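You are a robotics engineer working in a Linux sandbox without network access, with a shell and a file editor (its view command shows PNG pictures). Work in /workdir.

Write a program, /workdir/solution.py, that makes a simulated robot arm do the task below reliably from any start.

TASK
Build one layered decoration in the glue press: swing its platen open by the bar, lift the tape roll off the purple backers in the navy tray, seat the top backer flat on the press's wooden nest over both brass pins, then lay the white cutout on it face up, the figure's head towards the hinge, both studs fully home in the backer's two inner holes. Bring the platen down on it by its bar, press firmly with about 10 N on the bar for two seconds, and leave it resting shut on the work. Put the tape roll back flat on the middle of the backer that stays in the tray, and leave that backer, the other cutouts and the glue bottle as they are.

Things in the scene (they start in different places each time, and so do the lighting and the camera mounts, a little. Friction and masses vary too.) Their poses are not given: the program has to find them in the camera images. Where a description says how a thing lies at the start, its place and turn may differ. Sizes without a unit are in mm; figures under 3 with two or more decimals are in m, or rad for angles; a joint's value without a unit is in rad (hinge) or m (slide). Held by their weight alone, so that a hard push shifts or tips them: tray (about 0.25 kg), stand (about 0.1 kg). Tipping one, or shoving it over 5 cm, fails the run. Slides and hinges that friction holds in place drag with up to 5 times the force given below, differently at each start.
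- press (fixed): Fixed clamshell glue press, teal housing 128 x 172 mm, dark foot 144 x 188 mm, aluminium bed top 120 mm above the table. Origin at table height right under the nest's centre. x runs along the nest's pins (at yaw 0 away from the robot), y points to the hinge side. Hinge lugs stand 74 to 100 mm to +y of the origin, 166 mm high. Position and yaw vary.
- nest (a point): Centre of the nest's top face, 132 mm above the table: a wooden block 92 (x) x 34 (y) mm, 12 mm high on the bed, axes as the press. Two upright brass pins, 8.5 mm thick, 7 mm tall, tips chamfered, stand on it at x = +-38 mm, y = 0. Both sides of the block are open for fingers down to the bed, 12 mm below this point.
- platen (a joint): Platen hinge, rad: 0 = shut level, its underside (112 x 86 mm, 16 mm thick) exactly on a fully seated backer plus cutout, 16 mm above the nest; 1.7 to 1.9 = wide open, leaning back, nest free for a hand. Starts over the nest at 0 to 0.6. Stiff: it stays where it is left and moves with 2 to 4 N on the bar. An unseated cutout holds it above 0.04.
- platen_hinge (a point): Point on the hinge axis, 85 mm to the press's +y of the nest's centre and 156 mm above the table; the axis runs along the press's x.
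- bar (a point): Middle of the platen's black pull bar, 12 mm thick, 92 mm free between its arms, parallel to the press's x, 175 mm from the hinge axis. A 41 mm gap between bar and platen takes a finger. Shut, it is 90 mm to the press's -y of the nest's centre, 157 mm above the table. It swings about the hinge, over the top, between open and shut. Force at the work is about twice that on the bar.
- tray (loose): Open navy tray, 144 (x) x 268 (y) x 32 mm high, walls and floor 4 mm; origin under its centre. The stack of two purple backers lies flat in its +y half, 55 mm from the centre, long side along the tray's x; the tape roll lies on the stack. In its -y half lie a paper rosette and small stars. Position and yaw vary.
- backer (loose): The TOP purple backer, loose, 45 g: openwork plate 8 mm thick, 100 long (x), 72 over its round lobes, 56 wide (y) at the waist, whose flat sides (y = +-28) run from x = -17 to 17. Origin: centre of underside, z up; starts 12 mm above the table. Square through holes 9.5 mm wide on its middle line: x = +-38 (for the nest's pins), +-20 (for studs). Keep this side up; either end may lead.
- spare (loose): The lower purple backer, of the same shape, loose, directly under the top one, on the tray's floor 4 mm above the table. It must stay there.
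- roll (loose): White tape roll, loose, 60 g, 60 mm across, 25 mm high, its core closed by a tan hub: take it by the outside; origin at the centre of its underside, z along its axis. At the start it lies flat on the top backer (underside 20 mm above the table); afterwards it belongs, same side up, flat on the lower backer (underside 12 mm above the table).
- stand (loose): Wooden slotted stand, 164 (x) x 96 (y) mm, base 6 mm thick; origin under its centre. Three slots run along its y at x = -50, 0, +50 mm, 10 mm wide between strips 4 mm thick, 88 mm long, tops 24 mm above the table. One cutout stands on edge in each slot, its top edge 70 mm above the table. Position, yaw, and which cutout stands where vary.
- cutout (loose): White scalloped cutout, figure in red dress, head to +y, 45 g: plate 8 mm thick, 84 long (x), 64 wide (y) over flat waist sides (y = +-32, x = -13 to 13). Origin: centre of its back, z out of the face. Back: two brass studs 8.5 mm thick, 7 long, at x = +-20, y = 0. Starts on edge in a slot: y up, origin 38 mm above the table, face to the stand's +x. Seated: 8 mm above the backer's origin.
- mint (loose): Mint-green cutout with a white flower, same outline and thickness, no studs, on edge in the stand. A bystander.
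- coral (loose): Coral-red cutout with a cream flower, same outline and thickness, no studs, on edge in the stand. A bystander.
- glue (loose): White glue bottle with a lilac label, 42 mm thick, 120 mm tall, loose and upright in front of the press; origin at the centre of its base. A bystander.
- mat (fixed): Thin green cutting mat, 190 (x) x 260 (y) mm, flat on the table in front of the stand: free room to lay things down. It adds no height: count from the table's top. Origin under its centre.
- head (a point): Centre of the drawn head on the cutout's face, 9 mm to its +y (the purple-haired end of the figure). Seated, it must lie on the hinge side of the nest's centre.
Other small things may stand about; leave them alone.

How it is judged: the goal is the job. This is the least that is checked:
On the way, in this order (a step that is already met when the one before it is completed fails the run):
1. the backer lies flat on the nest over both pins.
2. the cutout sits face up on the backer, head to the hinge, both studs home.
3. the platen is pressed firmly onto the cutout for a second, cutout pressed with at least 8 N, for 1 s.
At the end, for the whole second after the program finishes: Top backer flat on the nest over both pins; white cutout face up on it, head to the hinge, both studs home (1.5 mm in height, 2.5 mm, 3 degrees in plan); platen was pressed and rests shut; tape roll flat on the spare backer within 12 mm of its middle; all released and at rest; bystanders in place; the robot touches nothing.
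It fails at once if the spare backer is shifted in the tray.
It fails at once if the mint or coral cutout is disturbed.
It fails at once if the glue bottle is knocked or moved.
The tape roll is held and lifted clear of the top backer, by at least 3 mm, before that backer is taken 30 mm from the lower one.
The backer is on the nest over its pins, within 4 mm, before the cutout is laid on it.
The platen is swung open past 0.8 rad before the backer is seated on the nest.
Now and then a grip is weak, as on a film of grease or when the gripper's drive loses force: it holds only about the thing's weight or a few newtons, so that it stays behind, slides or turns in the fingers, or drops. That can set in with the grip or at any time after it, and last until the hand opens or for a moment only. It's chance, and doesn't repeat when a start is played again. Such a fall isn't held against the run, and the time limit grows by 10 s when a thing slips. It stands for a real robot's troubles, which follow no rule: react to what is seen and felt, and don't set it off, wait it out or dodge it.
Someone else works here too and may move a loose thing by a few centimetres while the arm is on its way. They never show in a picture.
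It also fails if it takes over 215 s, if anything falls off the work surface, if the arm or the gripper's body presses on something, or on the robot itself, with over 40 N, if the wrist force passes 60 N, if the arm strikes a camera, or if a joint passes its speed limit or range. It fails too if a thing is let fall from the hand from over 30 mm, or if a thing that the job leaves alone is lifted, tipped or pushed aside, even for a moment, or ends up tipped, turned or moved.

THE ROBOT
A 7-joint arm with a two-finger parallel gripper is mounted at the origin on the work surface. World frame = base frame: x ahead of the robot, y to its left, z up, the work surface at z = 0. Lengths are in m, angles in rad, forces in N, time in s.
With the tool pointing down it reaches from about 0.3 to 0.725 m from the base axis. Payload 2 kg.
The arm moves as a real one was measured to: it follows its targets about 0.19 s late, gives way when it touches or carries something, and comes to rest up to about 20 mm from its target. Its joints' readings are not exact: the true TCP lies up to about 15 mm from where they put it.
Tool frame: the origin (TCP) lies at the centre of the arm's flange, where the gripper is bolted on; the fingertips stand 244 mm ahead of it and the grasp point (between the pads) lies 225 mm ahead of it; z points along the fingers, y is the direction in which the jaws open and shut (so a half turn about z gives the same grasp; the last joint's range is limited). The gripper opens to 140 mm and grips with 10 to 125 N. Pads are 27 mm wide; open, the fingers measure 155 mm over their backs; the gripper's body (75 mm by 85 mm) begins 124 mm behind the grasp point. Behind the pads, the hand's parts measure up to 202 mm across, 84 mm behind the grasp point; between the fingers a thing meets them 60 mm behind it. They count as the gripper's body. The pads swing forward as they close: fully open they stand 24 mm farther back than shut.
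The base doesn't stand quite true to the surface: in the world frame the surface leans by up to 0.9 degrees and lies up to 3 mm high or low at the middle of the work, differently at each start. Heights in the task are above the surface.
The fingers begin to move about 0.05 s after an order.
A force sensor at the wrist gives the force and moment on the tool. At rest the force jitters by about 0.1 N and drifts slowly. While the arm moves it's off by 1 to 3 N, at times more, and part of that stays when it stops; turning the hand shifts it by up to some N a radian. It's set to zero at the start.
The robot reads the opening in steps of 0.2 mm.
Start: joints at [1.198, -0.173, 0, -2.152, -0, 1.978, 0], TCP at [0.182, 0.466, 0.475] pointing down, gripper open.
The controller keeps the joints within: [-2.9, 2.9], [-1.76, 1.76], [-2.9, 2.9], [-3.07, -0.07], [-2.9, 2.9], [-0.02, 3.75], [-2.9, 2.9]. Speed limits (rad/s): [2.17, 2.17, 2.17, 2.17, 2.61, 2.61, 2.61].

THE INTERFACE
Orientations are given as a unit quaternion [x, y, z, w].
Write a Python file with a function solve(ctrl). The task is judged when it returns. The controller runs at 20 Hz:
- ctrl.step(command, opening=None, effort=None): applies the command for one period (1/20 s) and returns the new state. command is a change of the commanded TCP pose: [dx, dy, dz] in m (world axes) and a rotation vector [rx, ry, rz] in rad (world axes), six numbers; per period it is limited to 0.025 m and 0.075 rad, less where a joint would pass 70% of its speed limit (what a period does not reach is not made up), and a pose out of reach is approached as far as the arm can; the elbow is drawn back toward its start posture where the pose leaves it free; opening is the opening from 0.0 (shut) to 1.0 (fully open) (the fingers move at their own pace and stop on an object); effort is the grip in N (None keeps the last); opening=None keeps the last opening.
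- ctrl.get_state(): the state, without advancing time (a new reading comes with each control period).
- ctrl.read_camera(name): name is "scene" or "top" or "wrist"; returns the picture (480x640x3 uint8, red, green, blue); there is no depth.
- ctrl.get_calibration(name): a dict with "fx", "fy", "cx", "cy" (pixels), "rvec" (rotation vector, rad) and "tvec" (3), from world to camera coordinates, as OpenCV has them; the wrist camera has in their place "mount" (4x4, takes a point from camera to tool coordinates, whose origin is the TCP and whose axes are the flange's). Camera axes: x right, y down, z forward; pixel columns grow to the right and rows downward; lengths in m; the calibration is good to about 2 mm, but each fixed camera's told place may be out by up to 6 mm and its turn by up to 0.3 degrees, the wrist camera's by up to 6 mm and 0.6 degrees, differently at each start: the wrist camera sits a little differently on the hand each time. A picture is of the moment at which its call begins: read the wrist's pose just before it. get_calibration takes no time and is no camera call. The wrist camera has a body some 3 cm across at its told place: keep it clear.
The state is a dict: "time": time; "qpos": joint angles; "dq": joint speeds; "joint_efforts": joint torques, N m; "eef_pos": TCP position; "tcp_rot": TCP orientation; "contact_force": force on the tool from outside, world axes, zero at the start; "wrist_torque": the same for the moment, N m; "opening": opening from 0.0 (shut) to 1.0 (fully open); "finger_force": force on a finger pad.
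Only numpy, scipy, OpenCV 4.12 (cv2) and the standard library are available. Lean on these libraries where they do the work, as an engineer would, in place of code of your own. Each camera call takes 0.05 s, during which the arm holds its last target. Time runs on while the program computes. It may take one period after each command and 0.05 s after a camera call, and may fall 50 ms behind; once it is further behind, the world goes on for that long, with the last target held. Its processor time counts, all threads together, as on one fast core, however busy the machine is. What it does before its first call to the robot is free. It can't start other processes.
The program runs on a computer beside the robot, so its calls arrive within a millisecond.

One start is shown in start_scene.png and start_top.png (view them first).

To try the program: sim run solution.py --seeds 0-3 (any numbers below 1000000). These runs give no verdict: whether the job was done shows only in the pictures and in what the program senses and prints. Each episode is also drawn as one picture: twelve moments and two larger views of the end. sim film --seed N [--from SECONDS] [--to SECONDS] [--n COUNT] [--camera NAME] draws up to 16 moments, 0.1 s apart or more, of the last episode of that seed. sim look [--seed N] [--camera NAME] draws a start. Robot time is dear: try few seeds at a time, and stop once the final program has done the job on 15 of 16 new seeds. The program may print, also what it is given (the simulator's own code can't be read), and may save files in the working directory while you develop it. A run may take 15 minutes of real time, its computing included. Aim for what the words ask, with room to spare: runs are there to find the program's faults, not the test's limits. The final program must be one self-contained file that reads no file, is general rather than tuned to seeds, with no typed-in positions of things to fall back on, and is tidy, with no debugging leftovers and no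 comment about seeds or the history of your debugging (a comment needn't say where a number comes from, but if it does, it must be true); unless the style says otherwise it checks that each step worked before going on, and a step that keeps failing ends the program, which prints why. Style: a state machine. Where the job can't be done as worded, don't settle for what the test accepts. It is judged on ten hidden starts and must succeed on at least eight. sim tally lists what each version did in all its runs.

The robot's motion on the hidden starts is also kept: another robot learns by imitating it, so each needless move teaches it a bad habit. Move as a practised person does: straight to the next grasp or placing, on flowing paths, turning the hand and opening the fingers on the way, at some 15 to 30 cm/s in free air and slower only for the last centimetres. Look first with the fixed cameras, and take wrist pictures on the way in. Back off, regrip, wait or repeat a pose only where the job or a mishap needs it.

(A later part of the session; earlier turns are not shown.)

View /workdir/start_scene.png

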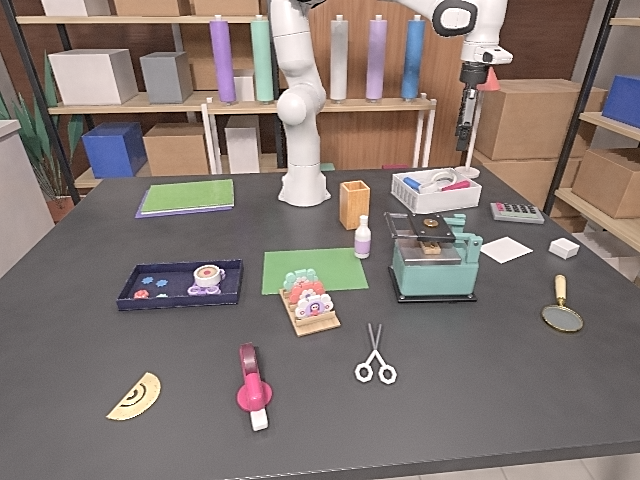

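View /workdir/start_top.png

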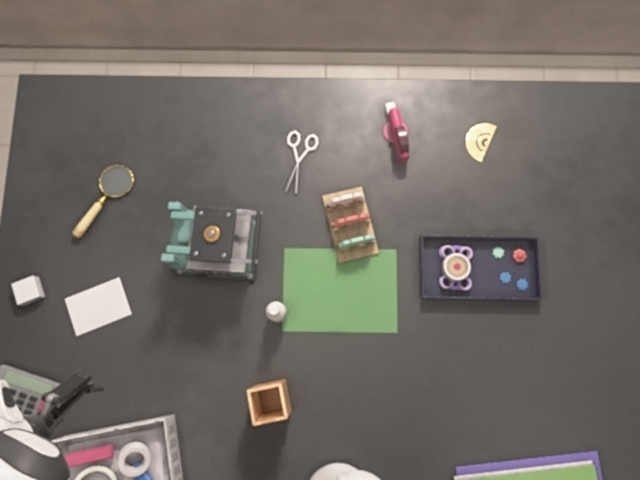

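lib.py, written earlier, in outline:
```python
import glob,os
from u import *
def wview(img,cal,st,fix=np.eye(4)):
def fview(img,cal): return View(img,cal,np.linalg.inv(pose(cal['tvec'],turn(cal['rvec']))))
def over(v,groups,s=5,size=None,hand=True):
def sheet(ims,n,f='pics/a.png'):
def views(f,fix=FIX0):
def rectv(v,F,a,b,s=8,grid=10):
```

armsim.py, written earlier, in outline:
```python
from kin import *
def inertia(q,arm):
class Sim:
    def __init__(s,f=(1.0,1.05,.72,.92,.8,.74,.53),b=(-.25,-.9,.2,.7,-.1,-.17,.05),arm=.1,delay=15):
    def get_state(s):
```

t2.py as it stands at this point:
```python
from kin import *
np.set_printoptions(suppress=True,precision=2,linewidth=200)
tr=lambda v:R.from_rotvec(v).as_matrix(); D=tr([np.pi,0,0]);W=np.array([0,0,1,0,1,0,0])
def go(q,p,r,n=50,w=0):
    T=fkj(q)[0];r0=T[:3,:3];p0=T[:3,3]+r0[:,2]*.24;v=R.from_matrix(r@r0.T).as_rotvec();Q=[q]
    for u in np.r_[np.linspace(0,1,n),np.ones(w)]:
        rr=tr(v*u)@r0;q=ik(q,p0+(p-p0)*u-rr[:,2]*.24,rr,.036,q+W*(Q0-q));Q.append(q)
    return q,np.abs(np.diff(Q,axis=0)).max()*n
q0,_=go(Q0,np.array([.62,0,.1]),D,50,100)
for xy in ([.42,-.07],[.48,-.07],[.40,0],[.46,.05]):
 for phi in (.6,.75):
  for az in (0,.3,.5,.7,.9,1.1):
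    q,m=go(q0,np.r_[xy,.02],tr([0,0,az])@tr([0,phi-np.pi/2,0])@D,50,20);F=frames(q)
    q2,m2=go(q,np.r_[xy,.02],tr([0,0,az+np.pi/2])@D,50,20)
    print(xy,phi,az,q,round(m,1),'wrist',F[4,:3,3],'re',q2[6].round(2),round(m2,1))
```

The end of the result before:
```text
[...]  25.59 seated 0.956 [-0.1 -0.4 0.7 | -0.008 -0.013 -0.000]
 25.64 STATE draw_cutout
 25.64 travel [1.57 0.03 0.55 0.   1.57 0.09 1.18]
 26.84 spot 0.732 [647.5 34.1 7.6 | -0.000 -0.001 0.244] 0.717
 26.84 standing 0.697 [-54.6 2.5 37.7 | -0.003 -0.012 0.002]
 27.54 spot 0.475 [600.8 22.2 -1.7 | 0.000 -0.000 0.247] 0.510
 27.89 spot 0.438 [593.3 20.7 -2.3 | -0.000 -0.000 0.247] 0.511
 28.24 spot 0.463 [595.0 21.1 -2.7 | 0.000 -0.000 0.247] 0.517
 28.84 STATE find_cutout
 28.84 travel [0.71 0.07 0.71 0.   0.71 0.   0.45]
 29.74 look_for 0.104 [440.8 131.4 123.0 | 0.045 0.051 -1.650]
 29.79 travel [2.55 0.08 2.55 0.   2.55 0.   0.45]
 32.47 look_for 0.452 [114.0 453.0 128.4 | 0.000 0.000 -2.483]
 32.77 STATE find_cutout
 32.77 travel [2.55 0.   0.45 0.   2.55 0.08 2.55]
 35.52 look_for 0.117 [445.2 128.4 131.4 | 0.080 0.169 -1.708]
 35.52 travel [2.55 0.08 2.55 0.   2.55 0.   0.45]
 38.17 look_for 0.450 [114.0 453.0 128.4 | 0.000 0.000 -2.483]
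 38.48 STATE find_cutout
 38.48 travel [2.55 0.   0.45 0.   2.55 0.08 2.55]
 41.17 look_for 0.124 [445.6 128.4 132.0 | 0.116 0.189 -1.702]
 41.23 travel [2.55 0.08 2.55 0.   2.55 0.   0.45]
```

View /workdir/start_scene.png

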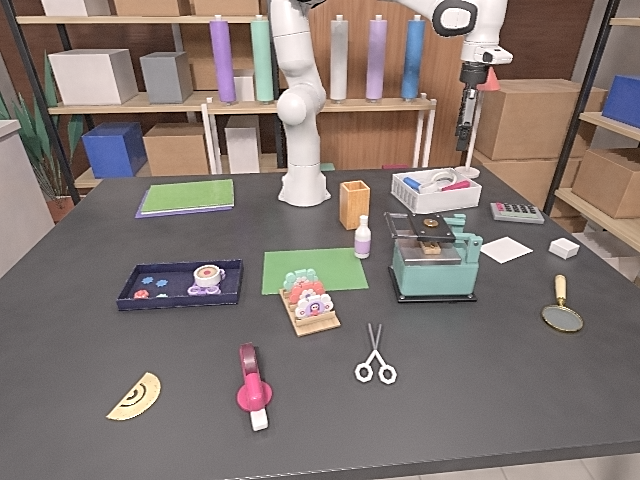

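```bash
cd /workdir && cat > t1.py <<'E'
from lib import *
import sys
s=sys.argv[1];t0,t1=map(float,sys.argv[2:4])
log,pics=pickle.load(open(f'data/run{s}.pkl','rb'))
for l in log:
    if t0<l['time']<t1:
        h=l['mounting']@flange(l)@pose((0,0,REACH))
        print('%.2f'%l['time'],(h[:3,3]*1000).round(1),(l['err']*1000).round(1),(l['contact_force']-l['zero']).round(1),(np.array(l['wrist_torque'])).round(2), *([np.array(l['qpos']).round(2)] if len(sys.argv)>4 else []))
E
python3 t1.py 1 20.6 25.1; echo; python3 t1.py 0 21.3 24
```

```bash
cd /workdir && python3 t1.py 0 28.2 34 q | awk 'NR%2==0' | cut -c1-220
```

```text
20.64 [565.6 321.1 179.6] [-0.4  4.3  0.7  2.2  0.7  0.1] [-0.3  0.3  0.2] [0.11 0.11 0.  ]
20.69 [566.3 327.3 178.2] [-0.7  3.8  1.4  2.3  1.1  0.6] [-0.  -0.   0.7] [ 0.12  0.07 -0.  ]
20.74 [567.  332.4 175.9] [-0.8  2.7  1.8  1.8  1.6  1.2] [0.3 0.2 0.2] [0.14 0.04 0.  ]
20.79 [567.3 336.2 172.8] [-0.6  1.3  2.1  1.2  1.   1.7] [0.4 0.4 0.5] [ 0.1   0.06 -0.01]
20.84 [567.1 338.7 169.2] [-0.   0.   2.1  0.7 -0.4  2.2] [ 0.9 -0.1  0.1] [ 0.07  0.04 -0.02]
20.89 [567.1 340.2 165.3] [ 0.4 -1.1  2.1 -0.  -1.2  1.2] [-0.1 -1.  -0.8] [ 0.04  0.09 -0.  ]
20.94 [567.1 341.2 161.5] [ 0.4 -1.9  1.9 -0.6 -2.3  0.6] [ 0.3  0.  -0.5] [0.06 0.08 0.  ]
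20.99 [567.4 341.5 157.8] [ 0.1 -2.2  1.5 -1.1 -3.1  0.5] [ 0.6 -0.2 -0.7] [ 0.04  0.07 -0.  ]
21.09 [568.2 340.7 151.3] [-0.8 -1.4  0.4 -0.7 -3.2  2.2] [ 0.2 -0.7 -0.7] [-0.    0.04 -0.  ]
21.14 [568.6 340.  149.1] [-1.1 -0.7 -0.1 -0.1 -3.1  3.1] [-0.  -0.6 -1.2] [-0.03  0.06 -0.  ]
21.19 [568.9 339.5 147.5] [-1.5 -0.1 -0.4  0.6 -2.6  3.9] [ 0.4 -0.5 -0.7] [-0.02  0.05 -0.  ]
21.24 [569.1 339.1 146.6] [-1.8  0.4 -0.2  1.3 -1.4  4.5] [ 0.3 -0.6 -0.3] [-0.03  0.05 -0.  ]
21.29 [569.3 339.  145.8] [-2.1  0.8  0.2  2.2  0.3  4.8] [ 0.3 -0.2 -0. ] [-0.02  0.05 -0.01]
21.34 [569.3 339.1 144.9] [-2.3  1.   0.6  3.1  1.8  4.6] [-0.  -0.3  0. ] [-0.02  0.05  0.  ]
21.39 [569.  339.5 143.9] [-2.2  0.9  0.8  3.5  2.8  4.2] [-0.2 -0.4  0.2] [-0.01  0.05  0.  ]
21.44 [568.6 340.  142.8] [-1.9  0.7  0.9  3.6  3.2  3.7] [-0.1 -0.5  0. ] [ 0.01  0.06 -0.01]
21.49 [568.1 340.4 141.6] [-1.5  0.4  0.8  3.6  3.   3.1] [-0.7 -0.6  2.1] [-0.14  0.07 -0.01]
21.54 [568.2 340.7 141.2] [-1.6  0.1 -0.2  3.5  3.8  2.6] [-0.4 -0.5  3.8] [-0.12  0.13 -0.01]
21.59 [568.5 341.2 141.2] [-2.  -0.4 -1.6  2.4  4.8  2.3] [-0.3 -0.6  3.8] [-0.1   0.15 -0.01]
21.64 [568.8 341.6 141.2] [-2.3 -0.8 -3.   1.4  5.5  2. ] [-0.5 -0.6  4.3] [-0.1   0.17 -0.01]
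21.69 [569.  341.8 141.2] [-2.5 -1.  -4.3  0.4  6.   1.9] [-0.9 -0.6  4.9] [-0.11  0.21 -0.01]
21.74 [569.3 342.  141.1] [-2.8 -1.2 -5.6 -0.5  6.4  1.7] [-1.3 -1.   6.2] [-0.14  0.3  -0.  ]
21.79 [569.6 342.2 141. ] [-3.1 -1.4 -6.8 -1.3  6.9  1.5] [-0.8 -0.6  6.9] [-0.16  0.33  0.  ]
21.84 [569.8 342.3 141. ] [-3.3 -1.5 -7.8 -1.9  7.2  1.3] [-1.4 -0.9  8.3] [-0.2   0.41  0.01]
21.89 [569.9 342.4 140.9] [-3.4 -1.6 -8.7 -2.4  7.5  1.2] [-1.6 -1.2  9.5] [-0.26  0.5   0.01]
21.94 [570.1 342.5 140.9] [-0.2 -0.1  0.  -0.4  0.3 -0.1] [-1.8 -1.5 10.8] [-0.3   0.58  0.01]
21.99 [570.3 342.6 141. ] [-0.4 -0.2 -0.1 -0.7  0.9  0. ] [-0.9 -0.5  7.7] [0.04 0.28 0.01]
22.04 [570.4 342.6 141.4] [-0.6 -0.2 -0.4 -0.4  1.9  0.3] [-0.2  0.   2.4] [0.14 0.11 0.01]
22.09 [570.5 342.3 141.6] [-1.  -0.1 -0.2  0.6  3.3  0.4] [0.1 0.1 1. ] [0.08 0.01 0.01]
22.14 [570.2 341.8 141.7] [-1.2  0.1  0.3  2.1  4.1  0.7] [0.2 0.1 0.4] [0.05 0.01 0.01]
22.19 [569.7 341.3 141.7] [-1.4  0.4  0.9  3.3  4.4  1.4] [ 0.1 -0.1  0.6] [0.04 0.01 0.  ]
22.24 [569.1 340.8 141.8] [-1.4  0.6  1.5  4.1  4.1  2.5] [ 0.3 -0.3  0.7] [0.02 0.02 0.  ]
22.29 [568.5 340.4 141.9] [-1.3  0.7  2.   4.3  3.6  3.6] [ 0.2 -0.4  0.7] [ 0.02  0.02 -0.  ]
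22.34 [568.  340.2 141.9] [-1.2  0.7  2.4  4.3  2.9  4.4] [ 0.1 -0.3  0.6] [0.02 0.03 0.  ]
22.39 [567.6 340.  142. ] [-1.   0.8  2.6  4.1  2.   4.6] [ 0.2 -0.2  0.4] [0.02 0.03 0.01]
22.44 [567.3 339.9 142. ] [-0.7  0.9  2.5  3.9  0.9  4.5] [ 0.2 -0.3  0.2] [ 0.01  0.05 -0.01]
22.54 [566.7 339.8 142.3] [-0.2  1.1  2.3  3.6 -0.7  3.8] [-0.2  0.2 -0.4] [-0.    0.05 -0.  ]
22.59 [566.6 339.8 142.4] [-0.   1.1  2.1  3.5 -1.   3.4] [-0.3  0.2 -0.2] [-0.    0.06  0.01]
22.64 [566.6 339.9 142.5] [-0.   1.   2.   3.3 -1.   3.1] [-0.5 -0.  -0.3] [ 0.    0.05 -0.  ]
22.69 [566.5 340.  142.5] [ 0.1  0.9  1.8  3.2 -1.1  2.8] [-0.1 -0.  -0.3] [ 0.    0.05 -0.  ]
22.74 [566.4 340.1 142.5] [ 0.1  0.8  1.5  3.  -1.2  2.5] [-0.2 -0.1 -0.6] [0.01 0.05 0.  ]
22.79 [566.4 340.3 142.5] [ 0.1  0.6  1.   2.6 -1.2  2.2] [-0.1  0.1 -0.5] [ 0.01  0.05 -0.  ]
22.84 [566.4 340.5 142.4] [ 0.1  0.4  0.2  2.2 -0.9  1.9] [-0.1  0.2 -0.3] [0.   0.06 0.  ]
22.89 [566.5 340.7 142.4] [-0.1  0.2 -0.7  1.6 -0.4  1.7] [ 0.1  0.5 -0.5] [0.01 0.05 0.  ]
22.94 [566.5 340.9 142.4] [-0.3  0.1 -1.7  1.2  0.1  1.5] [-0.   0.4 -0.2] [-0.    0.06 -0.  ]
22.99 [566.7 341.1 142.1] [-0.5 -0.1 -2.4  0.7  0.5  1.3] [-0.1  0.2 -0. ] [ 0.    0.06 -0.  ]
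23.04 [566.9 341.3 141.5] [-0.8 -0.2 -2.8  0.3  0.9  1.3] [-0.9  0.1  1.7] [-0.06  0.15  0.01]
23.09 [567.2 341.5 141.2] [-1.2 -0.4 -3.6 -0.3  1.9  1.2] [-1.   0.3  2.9] [-0.08  0.19  0.  ]
23.14 [567.5 341.7 141.2] [-1.6 -0.6 -4.7 -0.9  3.   1.1] [-0.9 -0.   3.2] [-0.09  0.17 -0.  ]
23.19 [567.8 341.9 141.2] [-2.  -0.8 -5.7 -1.4  4.   1.1] [-1.  -0.2  3.8] [-0.11  0.21 -0.01]
23.24 [568.  342.1 141.2] [-2.2 -0.9 -6.6 -1.8  4.8  1. ] [-1.  -0.4  4.5] [-0.13  0.24 -0.  ]
23.29 [568.3 342.3 141.1] [-2.6 -1.1 -7.4 -2.3  5.9  0.9] [-0.8 -0.3  5.7] [-0.12  0.2   0.01]
23.34 [568.6 342.5 141.1] [-2.9 -1.3 -8.2 -2.8  6.9  0.8] [-1.6 -0.6  6.7] [-0.18  0.31  0.01]
23.39 [568.7 342.5 141.1] [-3.  -1.3 -8.9 -3.   7.3  0.6] [-1.6 -0.9  7.9] [-0.26  0.43  0.  ]
23.44 [568.7 342.6 141. ] [-3.  -1.3 -9.6 -3.   7.4  0.5] [-1.8 -1.   8.9] [-0.3   0.51  0.  ]
23.49 [568.7 342.6 141. ] [ 0.  -0.   0.1 -0.  -0.1 -0. ] [-1.9 -1.2 10.3] [-0.35  0.61  0.01]
23.54 [568.7 342.5 141.1] [-0.   0.  -0.  -0.1  0.1  0.1] [-1.4 -0.3  8.1] [-0.11  0.37  0.01]
23.59 [569.  342.6 141.5] [-0.4 -0.1 -0.4 -0.2  1.2  0.3] [-0.7  0.1  1.9] [0.03 0.14 0.  ]
23.64 [569.1 342.5 141.9] [-0.8 -0.1 -0.4  0.1  2.2  0.4] [-0.2  0.2 -0.1] [ 0.06 -0.    0.  ]
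23.69 [568.6 342.  142.1] [-0.8  0.2  0.1  1.5  1.7  0.6] [ 0.1  0.1 -1. ] [ 0.    0.06 -0.  ]
23.74 [568.  341.4 142.5] [-0.6  0.6  0.6  2.8  0.8  1.1] [-0.4 -0.3 -1. ] [-0.02  0.08 -0.  ]
23.79 [567.5 341.  143.1] [-0.7  0.7  0.7  3.5 -0.   1.8] [-0.2 -0.2 -0.6] [-0.01  0.08 -0.01]
23.84 [567.2 340.8 143.8] [-0.9  0.6  0.8  3.5 -0.2  2.5] [-0.  -0.4 -0.6] [-0.01  0.06 -0.  ]
23.89 [567.1 340.8 144.3] [-1.1  0.5  0.8  3.1 -0.1  3.2] [ 0.  -0.2 -0.7] [ 0.    0.05 -0.01]
23.94 [567.  341.  144.7] [-1.2  0.2  0.7  2.6 -0.1  3.3] [ 0.3  0.  -0.8] [ 0.01  0.06 -0.  ]
23.99 [567.  341.1 144.8] [-1.2  0.1  0.6  2.2 -0.3  3.3] [-0.   0.2 -0.8] [0.   0.05 0.  ]
24.09 [566.9 341.4 144.8] [-1.1 -0.1  0.6  1.8 -0.5  2.5] [-0.1  0.2 -0.2] [ 0.01  0.05 -0.01]
24.14 [566.8 341.5 144.7] [-1.  -0.3  0.6  1.8 -0.6  2.2] [-0.2  0.3 -0.4] [ 0.01  0.05 -0.  ]
24.19 [566.7 341.5 144.7] [-0.9 -0.3  0.6  1.7 -0.6  1.9] [-0.4  0.1 -0.1] [0.   0.06 0.  ]
24.24 [566.7 341.6 144.7] [-0.9 -0.4  0.5  1.7 -0.7  1.6] [-0.3  0.  -0. ] [ 0.01  0.06 -0.  ]
24.29 [566.6 341.6 144.6] [-0.8 -0.4  0.2  1.5 -0.8  1.4] [-0.3  0.  -0. ] [0.   0.06 0.  ]
24.34 [566.6 341.6 144.4] [-0.7 -0.4 -0.2  1.2 -0.7  1.2] [-0.2 -0.   0. ] [ 0.    0.05 -0.  ]
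24.39 [566.6 341.5 144. ] [-0.6 -0.3 -0.5  0.9 -0.6  1.1] [-0.5  0.2 -0.1] [ 0.    0.05 -0.01]
24.44 [566.5 341.4 143.4] [-0.4 -0.2 -0.9  0.7 -0.4  1.1] [-0.3  0.2 -0.1] [-0.    0.05 -0.  ]
24.49 [566.5 341.2 142.7] [-0.2 -0.  -1.2  0.5 -0.3  1. ] [ 0.   0.3 -0.1] [-0.    0.06 -0.  ]
24.54 [566.5 341.1 141.8] [-0.1  0.1 -1.3  0.4 -0.2  1. ] [-0.1 -0.1  0. ] [-0.01  0.09  0.01]
24.59 [566.1 340.9 140.7] [ 0.3  0.2 -1.3  0.6 -1.1  0.9] [-1.  -0.2  0.7] [-0.07  0.34  0.  ]
24.64 [565.7 340.8 139.7] [ 0.9  0.4 -1.3  0.9 -2.3  0.8] [-0.5  0.  -0. ] [-0.05  0.22 -0.  ]
24.69 [565.5 340.8 138.6] [ 1.1  0.4 -1.2  1.  -2.7  0.7] [-0.7  0.3  0.2] [-0.05  0.22  0.01]
24.74 [565.4 340.8 137.3] [ 1.3  0.4 -0.9  1.2 -2.9  0.6] [-0.6  0.2  0.1] [-0.05  0.25 -0.  ]
24.79 [565.4 340.8 136. ] [ 1.5  0.4 -0.6  1.3 -3.1  0.5] [-0.9  0.1  0.2] [-0.06  0.29 -0.  ]
24.84 [565.3 340.8 135.2] [ 1.6  0.3 -0.7  1.4 -3.3  0.4] [-2.4 -0.8  4.2] [-0.21  0.62 -0.  ]
24.89 [565.3 340.8 135.2] [ 1.6  0.3 -1.4  1.3 -3.2  0.5] [-2.7 -1.2  4.9] [-0.32  0.75 -0.01]
24.94 [565.3 340.8 135.2] [-0.  -0.   0.  -0.1 -0.   0.1] [-2.5 -0.9  4.3] [-0.26  0.71 -0.  ]
24.99 [565.7 341.  135. ] [-0.4 -0.2  0.2 -0.6  1.   0.1] [0.1 0.1 0.4] [ 0.03 -0.   -0.  ]
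25.04 [565.9 340.9 134.7] [-0.6 -0.1  0.4 -0.4  1.3  0.3] [-0.4 -0.2  0.4] [-0.04  0.09 -0.  ]
25.09 [566.  340.7 134.7] [-0.7  0.1  0.5  0.   1.4  0.5] [ 0.3 -0.   0.8] [ 0.    0.02 -0.01]

21.31 [544.8 218.2 170.7] [-0.8  1.6  1.9  3.  -0.3  0.3] [-0.6  0.7 -0.8] [ 0.02  0.06 -0.02]
21.36 [545.  219.6 166.7] [-0.7  0.3  1.4  3.  -0.7  1. ] [0.1 0.4 0.3] [ 0.    0.04 -0.02]
21.41 [545.1 220.5 163. ] [-0.7 -0.6  1.1  2.7 -0.9  1.3] [ 0.1  1.1 -0.1] [-0.    0.04 -0.03]
21.46 [545.2 220.9 159.2] [-0.7 -1.   0.8  2.4 -1.   1.4] [-0.3  0.7 -1. ] [-0.01  0.07 -0.02]
21.56 [545.3 220.5 152.7] [-0.8 -0.6 -0.2  1.9 -1.   2. ] [-0.  -0.5 -1.1] [-0.05  0.04 -0.03]
21.61 [545.3 220.  150.3] [-0.8 -0.  -0.6  1.9 -1.3  2.7] [-0.1 -0.6 -0.9] [-0.06  0.07 -0.03]
21.66 [545.4 219.7 148.7] [-0.9  0.4 -0.7  1.8 -1.1  3.6] [-0.1 -0.5 -0.8] [-0.07  0.07 -0.03]
21.71 [545.7 219.5 147.5] [-1.1  0.7 -0.4  1.9 -0.4  3.7] [-0.1 -0.8 -0.4] [-0.07  0.07 -0.02]
21.76 [546.  219.6 146.4] [-1.2  1.   0.   2.   0.5  3.1] [ 0.2 -0.3  0.3] [-0.06  0.05 -0.03]
21.81 [546.2 219.9 145.2] [-1.3  1.   0.4  1.8  1.   2.6] [ 0.3 -0.5  0. ] [-0.06  0.04 -0.03]
21.86 [546.3 220.4 143.9] [-1.2  0.9  0.6  1.6  1.3  2.1] [ 0.3 -1.   0.3] [-0.07  0.04 -0.02]
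21.91 [546.2 220.8 142.5] [-1.   0.8  0.7  1.5  1.3  1.8] [ 0.2 -0.9  0.5] [-0.06  0.05 -0.03]
21.96 [546.1 221.1 141.1] [-0.7  0.6  0.7  1.4  1.   1.5] [-0.3 -0.5  1.6] [-0.18  0.1  -0.03]
22.01 [546.4 221.3 140.9] [-1.   0.4 -0.4  1.3  1.9  1.1] [-0.7 -0.8  2.9] [-0.17  0.17 -0.03]
22.06 [546.8 221.6 141. ] [-1.4  0.1 -1.9  1.   3.2  0.9] [-0.7 -0.9  3.6] [-0.17  0.21 -0.02]
22.11 [547.1 221.7 141. ] [-1.7 -0.  -3.3  0.7  4.2  0.7] [-0.6 -1.   3.8] [-0.17  0.24 -0.02]
22.16 [547.4 221.9 141. ] [-2.  -0.2 -4.7  0.5  5.   0.6] [-1.1 -1.   4.9] [-0.2   0.32 -0.03]
22.21 [547.6 222.  141. ] [-2.2 -0.3 -6.   0.1  5.6  0.6] [-0.9 -1.2  5.9] [-0.22  0.4  -0.03]
22.26 [547.8 222.1 140.9] [-2.4 -0.4 -7.2 -0.2  6.2  0.6] [-1.4 -1.1  7.1] [-0.24  0.47 -0.03]
22.31 [548.  222.2 140.9] [-2.6 -0.5 -8.2 -0.5  6.7  0.6] [-1.5 -1.2  8.2] [-0.26  0.54 -0.03]
22.36 [548.2 222.2 140.8] [-2.8 -0.5 -9.1 -0.8  7.3  0.6] [-1.8 -1.   9.6] [-0.29  0.62 -0.03]
22.41 [548.4 222.3 140.8] [-0.2 -0.1  0.  -0.3  0.6 -0. ] [-1.7 -1.2 10.7] [-0.3   0.7  -0.02]
22.46 [548.5 222.4 140.9] [-0.4 -0.1 -0.  -0.5  1.1  0.1] [-1.  -0.5  8.9] [-0.07  0.41 -0.02]
22.51 [548.7 222.4 141.2] [-0.6 -0.2 -0.2 -0.3  1.9  0.1] [-0.2 -0.2  2.5] [ 0.    0.15 -0.03]
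22.56 [548.7 222.4 141.2] [-0.9 -0.2 -0.   0.   2.8  0. ] [ 0.3 -0.4  1.4] [ 0.05  0.03 -0.03]
22.61 [548.4 222.1 141.3] [-1.  -0.   0.4  0.7  3.3  0.2] [-0.4 -0.5  0.5] [-0.02  0.04 -0.03]
22.66 [547.8 221.6 141.3] [-0.9  0.4  1.   2.   2.7  0.5] [-0.3 -0.8 -0.1] [-0.07  0.07 -0.02]
22.71 [547.2 221.1 141.5] [-0.8  0.8  1.4  3.1  1.8  1. ] [ 0.3 -0.7 -0.4] [-0.07  0.07 -0.03]
22.76 [546.8 220.8 141.9] [-0.9  1.   1.5  3.7  1.   1.8] [-0.2 -0.6 -0.1] [-0.07  0.07 -0.03]
22.81 [546.6 220.7 142.3] [-1.1  1.   1.5  3.7  0.6  2.6] [-0.  -0.5 -0.3] [-0.05  0.06 -0.03]
22.86 [546.5 220.8 142.7] [-1.2  0.9  1.2  3.4  0.2  3. ] [ 0.4 -0.4 -0.2] [-0.05  0.05 -0.03]
22.91 [546.6 221.  143.1] [-1.2  0.7  0.9  2.9 -0.   3.1] [-0.  -0.3  0. ] [-0.05  0.05 -0.03]
23.01 [546.6 221.3 143.4] [-1.2  0.3  0.5  2.  -0.1  2.6] [-0.2 -0.1  0.4] [-0.05  0.05 -0.03]
23.06 [546.5 221.5 143.5] [-1.2  0.2  0.5  1.9 -0.2  2.2] [-0.2 -0.5  0.3] [-0.06  0.04 -0.03]
23.11 [546.5 221.6 143.4] [-1.1  0.1  0.5  1.8 -0.2  1.9] [-0.1 -0.4  0.1] [-0.07  0.05 -0.04]
23.16 [546.4 221.8 143.4] [-1.1 -0.1  0.4  1.7 -0.3  1.6] [-0.2 -0.3  0.3] [-0.07  0.04 -0.03]
23.21 [546.3 221.9 143.3] [-1.  -0.2  0.2  1.5 -0.5  1.3] [-0.1 -0.2  0.3] [-0.06  0.04 -0.03]
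23.26 [546.2 222.  142.9] [-0.9 -0.2 -0.   1.2 -0.5  1.1] [-0.2 -0.2  0.4] [-0.05  0.04 -0.02]
23.31 [546.  222.  142.4] [-0.8 -0.2 -0.2  0.9 -0.5  0.9] [-0.2 -0.   0.2] [-0.06  0.04 -0.03]
23.36 [545.7 222.  141.7] [-0.6 -0.2 -0.4  0.8 -0.4  0.8] [-0.  -0.2  0.2] [-0.06  0.05 -0.03]
23.41 [545.5 222.  141. ] [-0.5 -0.1 -0.6  0.6 -0.2  0.7] [-0.7 -0.2  0.9] [-0.01  0.22 -0.03]
23.46 [545.  222.1 140.2] [-0.  -0.1 -0.8  0.3 -0.9  0.7] [-0.6 -0.1  0.9] [-0.02  0.19 -0.02]
23.51 [544.5 222.3 139.3] [ 0.4 -0.1 -1.   0.2 -1.3  0.6] [-0.4  0.1  0.3] [-0.04  0.1  -0.03]
23.56 [544.2 222.4 138.4] [ 0.6 -0.2 -1.1  0.2 -1.1  0.5] [ 0.1 -0.2  0.4] [-0.05  0.1  -0.03]
23.61 [544.2 222.4 137.4] [ 0.6 -0.1 -1.   0.2 -0.7  0.4] [-0.1 -0.5  0. ] [-0.07  0.07 -0.03]
23.66 [544.2 222.4 136.3] [ 0.5 -0.  -0.9  0.2 -0.3  0.4] [-0.5 -0.6  0.1] [-0.05  0.11 -0.03]
23.71 [544.1 222.4 135.1] [ 0.5  0.1 -0.6  0.3 -0.3  0.4] [-0.8 -0.6  0.4] [-0.06  0.12 -0.03]
23.76 [544.1 222.4 134.6] [ 0.4  0.1 -0.9  0.1 -0.3  0.4] [-1.7 -0.8  3.6] [-0.13  0.51 -0.04]
23.81 [544.2 222.5 134.6] [ 0.3  0.  -1.7  0.  -0.2  0.5] [-1.9 -1.   4.4] [-0.19  0.57 -0.03]
23.86 [544.2 222.5 134.6] [ 0.  0.  0. -0. -0.  0.] [-2.1 -1.1  5.1] [-0.21  0.62 -0.04]
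23.91 [544.3 222.6 134.2] [-0.1 -0.1  0.4 -0.2  0.3  0. ] [ 0.  -0.5  0.5] [-0.05  0.04 -0.03]
23.96 [544.3 222.4 133.8] [-0.2  0.   0.8  0.1  0.2  0.1] [ 0.1 -0.1  0.1] [-0.07  0.07 -0.02]
```

```text
28.31 [649.4 -51.9  22.6] [-1.3 -0.9 -0.6 -1.7  1.8 -0.1] [-0.2 -0.1 -0.5] [-0.04  0.05 -0.01] [-0.03  0.48 -0.07 -1.81  0.03  2.31 -0.17]
28.41 [649.1 -52.   22.7] [-1.  -0.8 -0.4 -1.7  1.2 -0. ] [-0.1 -0.2 -0.9] [-0.05  0.03 -0.02] [-0.03  0.48 -0.07 -1.81  0.03  2.31 -0.17]
28.51 [648.3 -52.1  25.3] [-0.2 -0.6  0.3 -1.5 -1.5 -0.3] [-0.4 -0.5 -2. ] [-0.05  0.04 -0.03] [-0.03  0.47 -0.07 -1.81  0.02  2.3  -0.17]
28.61 [648.5 -52.2  34.6] [-0.4 -0.6  1.  -1.7 -2.7 -0.5] [-0.  -0.2 -2.6] [-0.04  0.03 -0.03] [-0.03  0.46 -0.07 -1.81  0.02  2.28 -0.17]
28.71 [649.4 -52.1  51. ] [-1.3 -0.6  1.4 -2.1 -1.4 -0.5] [ 0.1  0.2 -1.6] [-0.04  0.01 -0.02] [-0.03  0.44 -0.07 -1.8   0.02  2.25 -0.17]
28.81 [649.8 -51.9  71.7] [-1.8 -0.8  1.4 -1.8  2.   2.1] [ 0.9 -0.6 -0.8] [-0.05 -0.09 -0.01] [-0.03  0.41 -0.07 -1.79  0.02  2.21 -0.16]
28.91 [646.8 -52.   94.2] [-0.9 -0.2  0.1  2.3  3.3  7. ] [ 0.8 -0.4 -1. ] [-0.05 -0.07 -0.01] [-0.03  0.36 -0.07 -1.79  0.01  2.18 -0.14]
29.01 [640.8 -51.7 117.9] [-1.1  1.2 -2.5  5.5  5.4 12. ] [ 2.6 -0.6  0.4] [-0.04 -0.26 -0.  ] [-0.03  0.3  -0.06 -1.82 -0.01  2.17 -0.09]
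29.11 [629.  -50.6 140. ] [-0.8  3.1 -4.1  7.8  2.6 14.7] [ 1.2 -0.7  1. ] [-0.05  0.02 -0.01] [-0.02  0.22 -0.06 -1.88 -0.04  2.17 -0.01]
29.21 [612.8 -47.5 156.1] [-0.7  4.2 -4.2  8.1 -2.2 14.2] [ 0.4 -2.5  1.2] [-0.    0.14 -0.02] [-0.01  0.13 -0.06 -1.97 -0.07  2.2   0.1 ]
29.31 [594.5 -42.4 163.9] [-0.7  3.9 -3.   7.3 -5.9 11.2] [-0.7 -1.7  2. ] [ 0.08  0.23 -0.03] [-0.    0.05 -0.05 -2.08 -0.12  2.25  0.24]
29.41 [574.8 -35.5 164.9] [ 0.1  1.9 -1.1  5.2 -8.3  8.6] [-0.2 -2.3  1.2] [ 0.16  0.33 -0.04] [ 0.01 -0.04 -0.03 -2.19 -0.17  2.3   0.39]
29.51 [554.6 -27.1 163.5] [  1.7  -1.6   0.3   1.8 -10.2   5.4] [-0.7 -0.6 -0.3] [ 0.27  0.45 -0.04] [ 0.01 -0.11  0.   -2.3  -0.23  2.35  0.55]
29.61 [534.7 -18.4 161.3] [ 2.7 -5.3  2.1 -2.  -9.6  1.7] [-0.6 -0.   0.3] [ 0.4   0.49 -0.03] [ 0.01 -0.18  0.03 -2.4  -0.29  2.39  0.72]
29.71 [515.6 -12.9 153.8] [ 3.1 -5.9  3.4 -3.  -7.1 -1.7] [-0.4 -0.9  0.9] [ 0.5   0.53 -0.02] [-0.01 -0.24  0.08 -2.49 -0.36  2.44  0.9 ]
29.81 [497.  -11.4 139.3] [ 2.9 -2.5  2.1 -2.7 -8.6 -7.7] [-0.9 -0.8  1.1] [ 0.54  0.62 -0.06] [-0.03 -0.28  0.13 -2.57 -0.43  2.48  1.08]
29.91 [479.3 -10.6 121. ] [  2.    1.6  -2.   -4.  -15.1 -18.5] [-0.3 -2.1 -0.4] [ 0.63  0.68 -0.08] [-0.07 -0.3   0.19 -2.65 -0.51  2.53  1.27]
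30.01 [464.2  -9.4 102.9] [  0.    4.9  -7.1  -3.  -19.6 -30.1] [-0.7 -2.  -0.3] [ 0.76  0.72 -0.09] [-0.11 -0.3   0.25 -2.7  -0.59  2.56  1.45]
30.11 [452.7  -9.1  86.4] [ -1.7   8.1 -13.6   6.5 -14.8 -34.9] [-2.  -2.5  1.3] [ 0.82  0.73 -0.1 ] [-0.15 -0.29  0.32 -2.74 -0.69  2.59  1.63]
30.21 [444.9  -8.7  69.3] [ -1.8   9.7 -15.9  20.8  -2.  -30.1] [-1.6 -3.   1. ] [ 0.85  0.72 -0.1 ] [-0.2  -0.26  0.39 -2.76 -0.8   2.61  1.82]
30.31 [438.7  -4.8  51.2] [  1.3   6.6 -10.6  20.2   2.9 -23.6] [-1.6 -1.8 -0.4] [ 1.02  0.85 -0.11] [-0.23 -0.21  0.43 -2.77 -0.89  2.62  1.95]
30.41 [434.7  -0.4  36.8] [  4.8   2.4  -3.3   6.5  -3.8 -17.6] [-1.2 -2.7 -0.2] [ 0.99  0.83 -0.11] [-0.24 -0.17  0.44 -2.77 -0.94  2.64  2.01]
30.51 [435.7   2.   28.6] [  3.8  -0.   -1.2  -2.   -9.4 -15.2] [ 0.3 -0.4  0.3] [ 0.92  0.71 -0.06] [-0.25 -0.14  0.44 -2.75 -0.97  2.64  2.03]
30.61 [438.6   3.7  24.6] [  0.5  -1.3  -2.8  -4.3  -8.7 -15.7] [ 1.1 -0.2  0.8] [ 0.92  0.61 -0.02] [-0.25 -0.12  0.44 -2.74 -0.99  2.64  2.06]
30.71 [439.3   4.9  21.8] [ -1.7  -0.2  -4.1  -4.7  -7.  -15.2] [ 0.8 -0.4  1.5] [ 0.84  0.59 -0.03] [-0.25 -0.11  0.44 -2.74 -1.01  2.64  2.08]
30.81 [437.8   6.4  18.9] [ -2.6   1.8  -4.3  -3.1  -5.7 -14. ] [-0.5  0.2  7.3] [ 0.23  0.41 -0.14] [-0.24 -0.1   0.44 -2.74 -1.03  2.64  2.1 ]
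30.91 [436.9   7.9  18. ] [ 0.4 -0.7  0.3  4.6  3.1 -0.1] [ 0.6 -1.5  6. ] [-0.08  0.16 -0.13] [-0.23 -0.09  0.44 -2.74 -1.05  2.63  2.13]
31.01 [435.   11.2  15.5] [ 2.3 -4.   2.8  4.   1.3 -2.9] [-0.1  0.9  0.1] [ 1.01  0.77 -0.05] [-0.21 -0.09  0.43 -2.74 -1.06  2.63  2.14]
31.11 [434.6   8.9  16.7] [  2.7  -1.7   1.7   2.1 -10.3  -5.5] [0.1 0.  0.7] [ 0.91  0.7  -0.07] [-0.2  -0.09  0.41 -2.74 -1.03  2.63  2.1 ]
31.21 [437.5   3.1  22.1] [ -0.2   4.2  -3.5   3.9 -12.6  -7.4] [ 0.9 -1.   1.1] [ 0.76  0.6  -0.06] [-0.19 -0.1   0.38 -2.74 -1.01  2.63  2.07]
31.31 [440.    1.7  29.9] [-3.8  7.1 -8.1  4.1 -5.3 -9.3] [ 1.7 -1.   0.9] [ 0.69  0.55 -0.06] [-0.18 -0.13  0.37 -2.74 -0.99  2.63  2.04]
31.41 [438.8   7.2  37.2] [ -4.9   4.8  -8.1  -0.9   0.9 -12.3] [ 1.  -0.8  1.9] [ 0.75  0.57 -0.04] [-0.16 -0.16  0.36 -2.75 -0.95  2.63  2.01]
31.51 [434.3  14.7  43.2] [ -3.    1.2  -5.5  -3.1   0.7 -14.4] [-0.   0.1  1.9] [ 0.84  0.65 -0.06] [-0.12 -0.19  0.36 -2.76 -0.9   2.62  1.99]
31.61 [429.9  20.5  48.7] [ -1.2  -0.9  -2.7  -2.2  -2.5 -17.9] [0.2 0.4 1.8] [ 0.87  0.67 -0.07] [-0.09 -0.21  0.36 -2.77 -0.86  2.6   1.96]
31.71 [427.4  23.5  52.7] [ -0.5  -1.3  -0.7  -2.6  -7.  -23. ] [0.1 0.9 1.5] [ 0.87  0.65 -0.05] [-0.07 -0.23  0.34 -2.78 -0.83  2.6   1.92]
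31.81 [426.3  22.5  54.5] [  0.3   0.1  -0.9  -0.5 -12.5 -25.1] [0.6 0.5 1.7] [ 0.81  0.66 -0.06] [-0.05 -0.25  0.31 -2.79 -0.81  2.61  1.86]
31.91 [426.6  20.4  55.8] [  0.2   1.7  -1.8   2.8 -14.3 -25.3] [1.  0.1 1. ] [ 0.72  0.63 -0.06] [-0.04 -0.26  0.27 -2.81 -0.79  2.64  1.76]
32.01 [427.   19.   56.6] [  0.2   2.5  -2.1   5.5 -13.8 -22.6] [0.5 0.7 1.7] [ 0.63  0.64 -0.05] [-0.02 -0.28  0.21 -2.82 -0.76  2.68  1.62]
32.11 [427.   18.7  56.5] [  0.6   2.2  -1.5   6.6 -13.1 -18.9] [0.9 0.5 1.2] [ 0.53  0.65 -0.05] [ 0.01 -0.29  0.14 -2.84 -0.72  2.71  1.46]
32.21 [427.   18.6  56.2] [  1.    1.5  -0.7   6.7 -12.6 -17.3] [0.9 0.6 1.1] [ 0.46  0.66 -0.04] [ 0.05 -0.3   0.07 -2.85 -0.66  2.74  1.29]
32.31 [427.5  18.1  56.2] [  0.9   1.3  -0.2   7.5 -10.6 -15.4] [1.7 0.5 0.3] [ 0.35  0.63 -0.03] [ 0.09 -0.31 -0.02 -2.86 -0.6   2.76  1.1 ]
32.41 [427.7  17.9  55.7] [  1.1   0.8   0.9   6.7  -8.  -12.1] [1.5 1.4 0.9] [ 0.25  0.57 -0.03] [ 0.15 -0.31 -0.1  -2.86 -0.52  2.77  0.92]
32.51 [427.   18.6  54.4] [ 2.2 -0.6  2.6  3.9 -4.3 -7.5] [1.1 1.2 0.2] [ 0.14  0.65 -0.05] [ 0.21 -0.31 -0.19 -2.86 -0.44  2.77  0.74]
32.61 [430.5  19.4  56.1] [-0.8 -2.1  1.5  2.7 11.3 -1.3] [1.  0.9 1.2] [ 0.11  0.5  -0.02] [ 0.27 -0.31 -0.27 -2.85 -0.37  2.77  0.56]
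32.71 [431.9  16.5  57.8] [-1.9  0.1  0.3 12.7 17.1 10.4] [1.4 1.7 1. ] [ 0.    0.5  -0.03] [ 0.31 -0.3  -0.33 -2.82 -0.3   2.74  0.4 ]
32.81 [432.2  13.4  59.6] [-1.7  2.5 -0.9 22.3 18.7 24.1] [1.2 1.6 0.9] [-0.08  0.44 -0.03] [ 0.35 -0.3  -0.38 -2.79 -0.24  2.7   0.25]
32.91 [432.4  11.6  61.2] [-1.5  3.5 -2.  27.2 20.8 36.2] [1.3 1.7 0.5] [-0.13  0.38 -0.04] [ 0.38 -0.29 -0.42 -2.76 -0.17  2.65  0.09]
33.01 [432.2  10.7  62.3] [-0.9  3.7 -2.6 28.7 22.6 44.9] [1.  2.1 0.6] [-0.18  0.28 -0.03] [ 0.4  -0.27 -0.46 -2.72 -0.1   2.6  -0.06]
33.11 [431.9  10.1  63. ] [-0.2  3.6 -2.8 28.4 23.1 49.3] [1.4 2.7 0.7] [-0.25  0.23 -0.02] [ 0.42 -0.25 -0.49 -2.68 -0.04  2.55 -0.21]
33.21 [431.5   9.2  63.7] [ 0.6  3.7 -3.  27.3 21.8 48.9] [1.8 3.  0.3] [-0.31  0.13 -0.02] [ 0.44 -0.22 -0.52 -2.63  0.02  2.48 -0.36]
33.36 [431.3   7.9  65. ] [ 1.4  4.1 -3.5 21.7 15.1 33.7] [1.3 2.5 0.8] [-0.36  0.03  0.03] [ 0.44 -0.15 -0.54 -2.54  0.1   2.37 -0.58]
33.46 [433.1   7.2  65.4] [-0.1  4.3 -3.5 19.7 12.2 24.2] [1.2 3.3 0. ] [-0.46 -0.15 -0.02] [ 0.44 -0.11 -0.54 -2.49  0.14  2.32 -0.69]
33.56 [433.6   8.3  65.4] [-0.3  2.8 -3.3 13.   3.2  1. ] [1.5 2.9 0.5] [-0.4  -0.21 -0.  ] [ 0.44 -0.07 -0.55 -2.45  0.17  2.27 -0.78]
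33.66 [435.2   8.   64.3] [-1.9  3.  -2.1 10.6 -1.7 -8.7] [1.4 3.1 0.3] [-0.43 -0.27 -0.02] [ 0.44 -0.04 -0.54 -2.42  0.18  2.24 -0.82]
33.81 [435.9   6.9  62. ] [ -2.6   4.1   0.2   9.9  -5.3 -11.9] [0.5 3.4 0.1] [-0.43 -0.15 -0.01] [ 0.42 -0.03 -0.53 -2.41  0.19  2.24 -0.83]
33.91 [435.4   7.3  61.7] [ -2.2   3.8   0.6   8.7  -5.9 -11.7] [1.6 1.9 0.6] [-0.51 -0.28 -0.01] [ 0.41 -0.03 -0.51 -2.42  0.19  2.24 -0.83]
```

```bash
cd /workdir && cat kin.py tune.py; sed -n 1,60p u.py; cat > t2.py <<'E'
from lib import *
import armsim,kin
for s in (0,1):
    log,pics=pickle.load(open(f'data/run{s}.pkl','rb'))
    g=lambda k:np.array([l[k] for l in log]); t=g('time');q=g('qpos');dq=g('dq');tau=g('joint_efforts')
    print(tau[:3].round(2), tau[200:203].round(2))
E
python3 t2.py
```

```text
import numpy as np
from scipy.spatial.transform import Rotation as R
DH=[(0,.333,0),(0,0,-np.pi/2),(0,.316,np.pi/2),(.0825,0,np.pi/2),(-.0825,.384,-np.pi/2),(0,0,np.pi/2),(.088,.107,np.pi/2)]
Q0=np.array([1.198,-.173,0,-2.152,0,1.978,0])
def frames(q):
    T=np.eye(4);o=[]
    for (a,d,al),t in zip(DH,q):
        ca,sa,c,s=np.cos(al),np.sin(al),np.cos(t),np.sin(t)
        T=T@np.array([[c,-s,0,a],[s*ca,c*ca,-sa,-d*sa],[s*sa,c*sa,ca,d*ca],[0,0,0,1]]);o.append(T)
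    return np.array(o)
def fkj(q):
    F=frames(q);z=F[:,:3,2]
    return F[-1],np.vstack([np.cross(z,F[-1,:3,3]-F[:,:3,3]).T,z.T])
def ik(q,p,r,g=0.,q0=Q0,n=3):
    q=q.copy()
    for i in range(n):
        T,J=fkj(q); e=np.r_[p-T[:3,3],R.from_matrix(r@T[:3,:3].T).as_rotvec()]
        Jp=J.T@np.linalg.inv(J@J.T+1e-6*np.eye(6)); q+=Jp@e
        if i==0: q+=g*(np.eye(7)-Jp@J)@(q0-q)
    return q
import os; os.environ['OMP_NUM_THREADS']='1';os.environ['OPENBLAS_NUM_THREADS']='1'
from armsim import *
import sys,multiprocessing as mp
src=open('src/00_head.py').read()+open('src/10_arm.py').read()
def trial(par,seed,log=None):
    g={};exec(src,g);g.update(par);rng=np.random.default_rng(seed)
    S=Sim(delay=16);S.f*=rng.uniform(.85,1.2,7);S.b*=rng.uniform(.3,1.3,7);a=g['Arm'](S);E=[];pose=g['pose']
    def run(T):
        while a.time<T:
            a.tick()
            if log is not None: log.append(np.r_[a.time,a.error()*1000])
    for P in ([.55,.24,.14],[.58,-.22,.02],[.44,0,.01],[.55,.27,.14]):
        tg=pose(np.array(P)+rng.uniform(-.03,.03,3),g['turn']((0,0,rng.uniform(-.3,.3)))@g['DOWN'])
        a.shift([0,0,.08],.8); t=a.stroke(pose([0,0,.06])@tg,2,a.time+.3); t=a.shift([0,0,-.045],.9,t-.5); run(t-.3)
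        t=a.shift(np.r_[rng.normal(0,.001,2),0],.4); t=a.shift([0,0,-.015],1.0); run(t-.6)
        while a.time<t+.5: run(a.time+.01); e=a.error(); E.append(np.r_[e[:3]*1000,e[3:]*38])
    return np.array(E)
def score(par):
    E=np.vstack([trial(par,s) for s in range(4)]); return np.sqrt((E**2).mean(0)),abs(E).max(0)
if __name__=='__main__':
    np.set_printoptions(precision=2,suppress=True,linewidth=200)
    base=eval(sys.argv[1]); var=eval(sys.argv[2])
    ps=[base]+[dict(base,**{k:v}) for k in var for v in var[k]]
    for p,s in zip(ps,mp.Pool(4).map(score,ps)): print(p,*s,np.linalg.norm(s[0]).round(2))
import pickle,cv2,numpy as np
from scipy.spatial.transform import Rotation as R
def load(i): return pickle.load(open(f'data/s{i}.pkl','rb'))
def K(c): return np.array([[c['fx'],0,c['cx']],[0,c['fy'],c['cy']],[0,0,1]])
def rect(img,c,z,x0,x1,y0,y1,res):
    xs=np.arange(x1,x0,-res); ys=np.arange(y1,y0,-res)
    X,Y=np.meshgrid(xs,ys,indexing='ij')
    P=np.stack([X,Y,np.full_like(X,z)],-1).reshape(-1,3)
    p=(R.from_rotvec(c['rvec']).apply(P)+c['tvec'])@K(c).T
    p=(p[:,:2]/p[:,2:]).reshape(*X.shape,2).astype('f4')
    o=cv2.remap(img,p,None,cv2.INTER_CUBIC)
    for x in np.arange(np.ceil(x0*10)/10,x1,.1):
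        for y in np.arange(np.ceil(y0*10)/10,y1,.1):
            q=(int((y1-y)/res),int((x1-x)/res)); cv2.drawMarker(o,q,(255,255,0),0,8); cv2.putText(o,f'{x:.1f},{y:.1f}',q,0,.35,(255,255,0))
    return o
def plot(series,f='pics/p.png',W=1600,H=260):
    out=[]
    for name,t,Y in series:
        Y=np.array(Y).reshape(len(t),-1); t=np.array(t); im=np.full((H,W,3),255,'u1'); lo,hi=Y.min(),Y.max()+1e-9
        for s in np.arange(np.ceil(t[0]),t[-1],max(1,int((t[-1]-t[0])/30))):
            x=int((s-t[0])/(t[-1]-t[0])*(W-1)); cv2.line(im,(x,0),(x,H),(225,225,225)); cv2.putText(im,'%d'%s,(x,H-3),0,.4,(0,0,0))
        st=10**np.floor(np.log10((hi-lo)/2)); st*= 1 if (hi-lo)/st<8 else 2
        for v in np.arange(np.ceil(lo/st)*st,hi,st):
            y=int((hi-v)/(hi-lo)*(H-20)+10); cv2.line(im,(0,y),(W,y),(215,215,215)); cv2.putText(im,'%.4g'%v,(W-45,y),0,.4,(0,0,0))
        for k in range(Y.shape[1]):
            cv2.polylines(im,[np.c_[(t-t[0])/(t[-1]-t[0])*(W-1),(hi-Y[:,k])/(hi-lo)*(H-20)+10].astype('i4')],False,[(0,0,255),(0,160,0),(255,0,0),(150,150,255),(120,220,120),(255,180,150),(0,0,0)][k%7],1,16)
        cv2.putText(im,name,(5,15),0,.6,(0,0,0)); im[-1]=0; out.append(im)
    cv2.imwrite(f,np.vstack(out))
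def T4(p,r):
    T=np.eye(4);T[:3,:3]=r;T[:3,3]=p;return T
def flange(st): return T4(st['eef_pos'],R.from_quat(st['tcp_rot']).as_matrix())
def pj(Tc,cal,P):
    p=(np.array(P,float)-Tc[:3,3])@Tc[:3,:3]; return p[...,:2]/p[...,2:]*cal['fx']+[cal['cx'],cal['cy']]
def bp(Tc,cal,uv,z):
    d=Tc[:3,:3]@[(uv[0]-cal['cx'])/cal['fx'],(uv[1]-cal['cy'])/cal['fy'],1]; return Tc[:3,3]+d*(z-Tc[2,3])/d[2]
def zoom(img,x,y,w,h,s,lines=(),pts=()):
    o=cv2.resize(np.ascontiguousarray(img[y:y+h,x:x+w,::-1]),None,fx=s,fy=s,interpolation=cv2.INTER_CUBIC)
    f=lambda l:(((np.array(l)-[x,y]+.5)*s-.5)*16).astype('i4')
    for l in lines: cv2.polylines(o,[f(l)],False,(0,0,255),1,16,4)
    for c,p in zip([(0,0,255),(0,255,0),(255,255,0)],pts):
        for q in f(p): cv2.circle(o,tuple(int(v) for v in q),20,c,-1,16,4)
    return o
[[ -0.08 -26.48  -0.28  24.12   0.67   2.64  -0.03]
 [ -0.81 -27.31  -1.01  23.84   0.61   2.57   0.2 ]
 [ -1.95 -28.57  -1.98  23.66   0.66   2.56   0.53]] [[ -0.87 -42.31  -1.35  23.2   -0.28   3.31  -0.55]
 [ -0.97 -42.4   -1.53  23.08  -0.3    3.3   -0.53]
 [ -1.1  -42.78  -1.68  23.11  -0.28   3.32  -0.45]]
[[ -0.33 -26.1   -0.52  24.23   0.65   2.66  -0.06]
 [ -1.01 -26.41  -1.29  24.2    0.64   2.6   -0.  ]
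 [ -2.11 -27.21  -2.29  24.08   0.58   2.45   0.09]] [[  0.51 -35.96   0.14  22.98  -0.38   3.19  -0.54]
 [  0.36 -36.51   0.43  22.8   -0.15   3.22  -0.51]
 [  0.01 -37.14   0.6   22.71   0.32   3.23  -0.53]]
```

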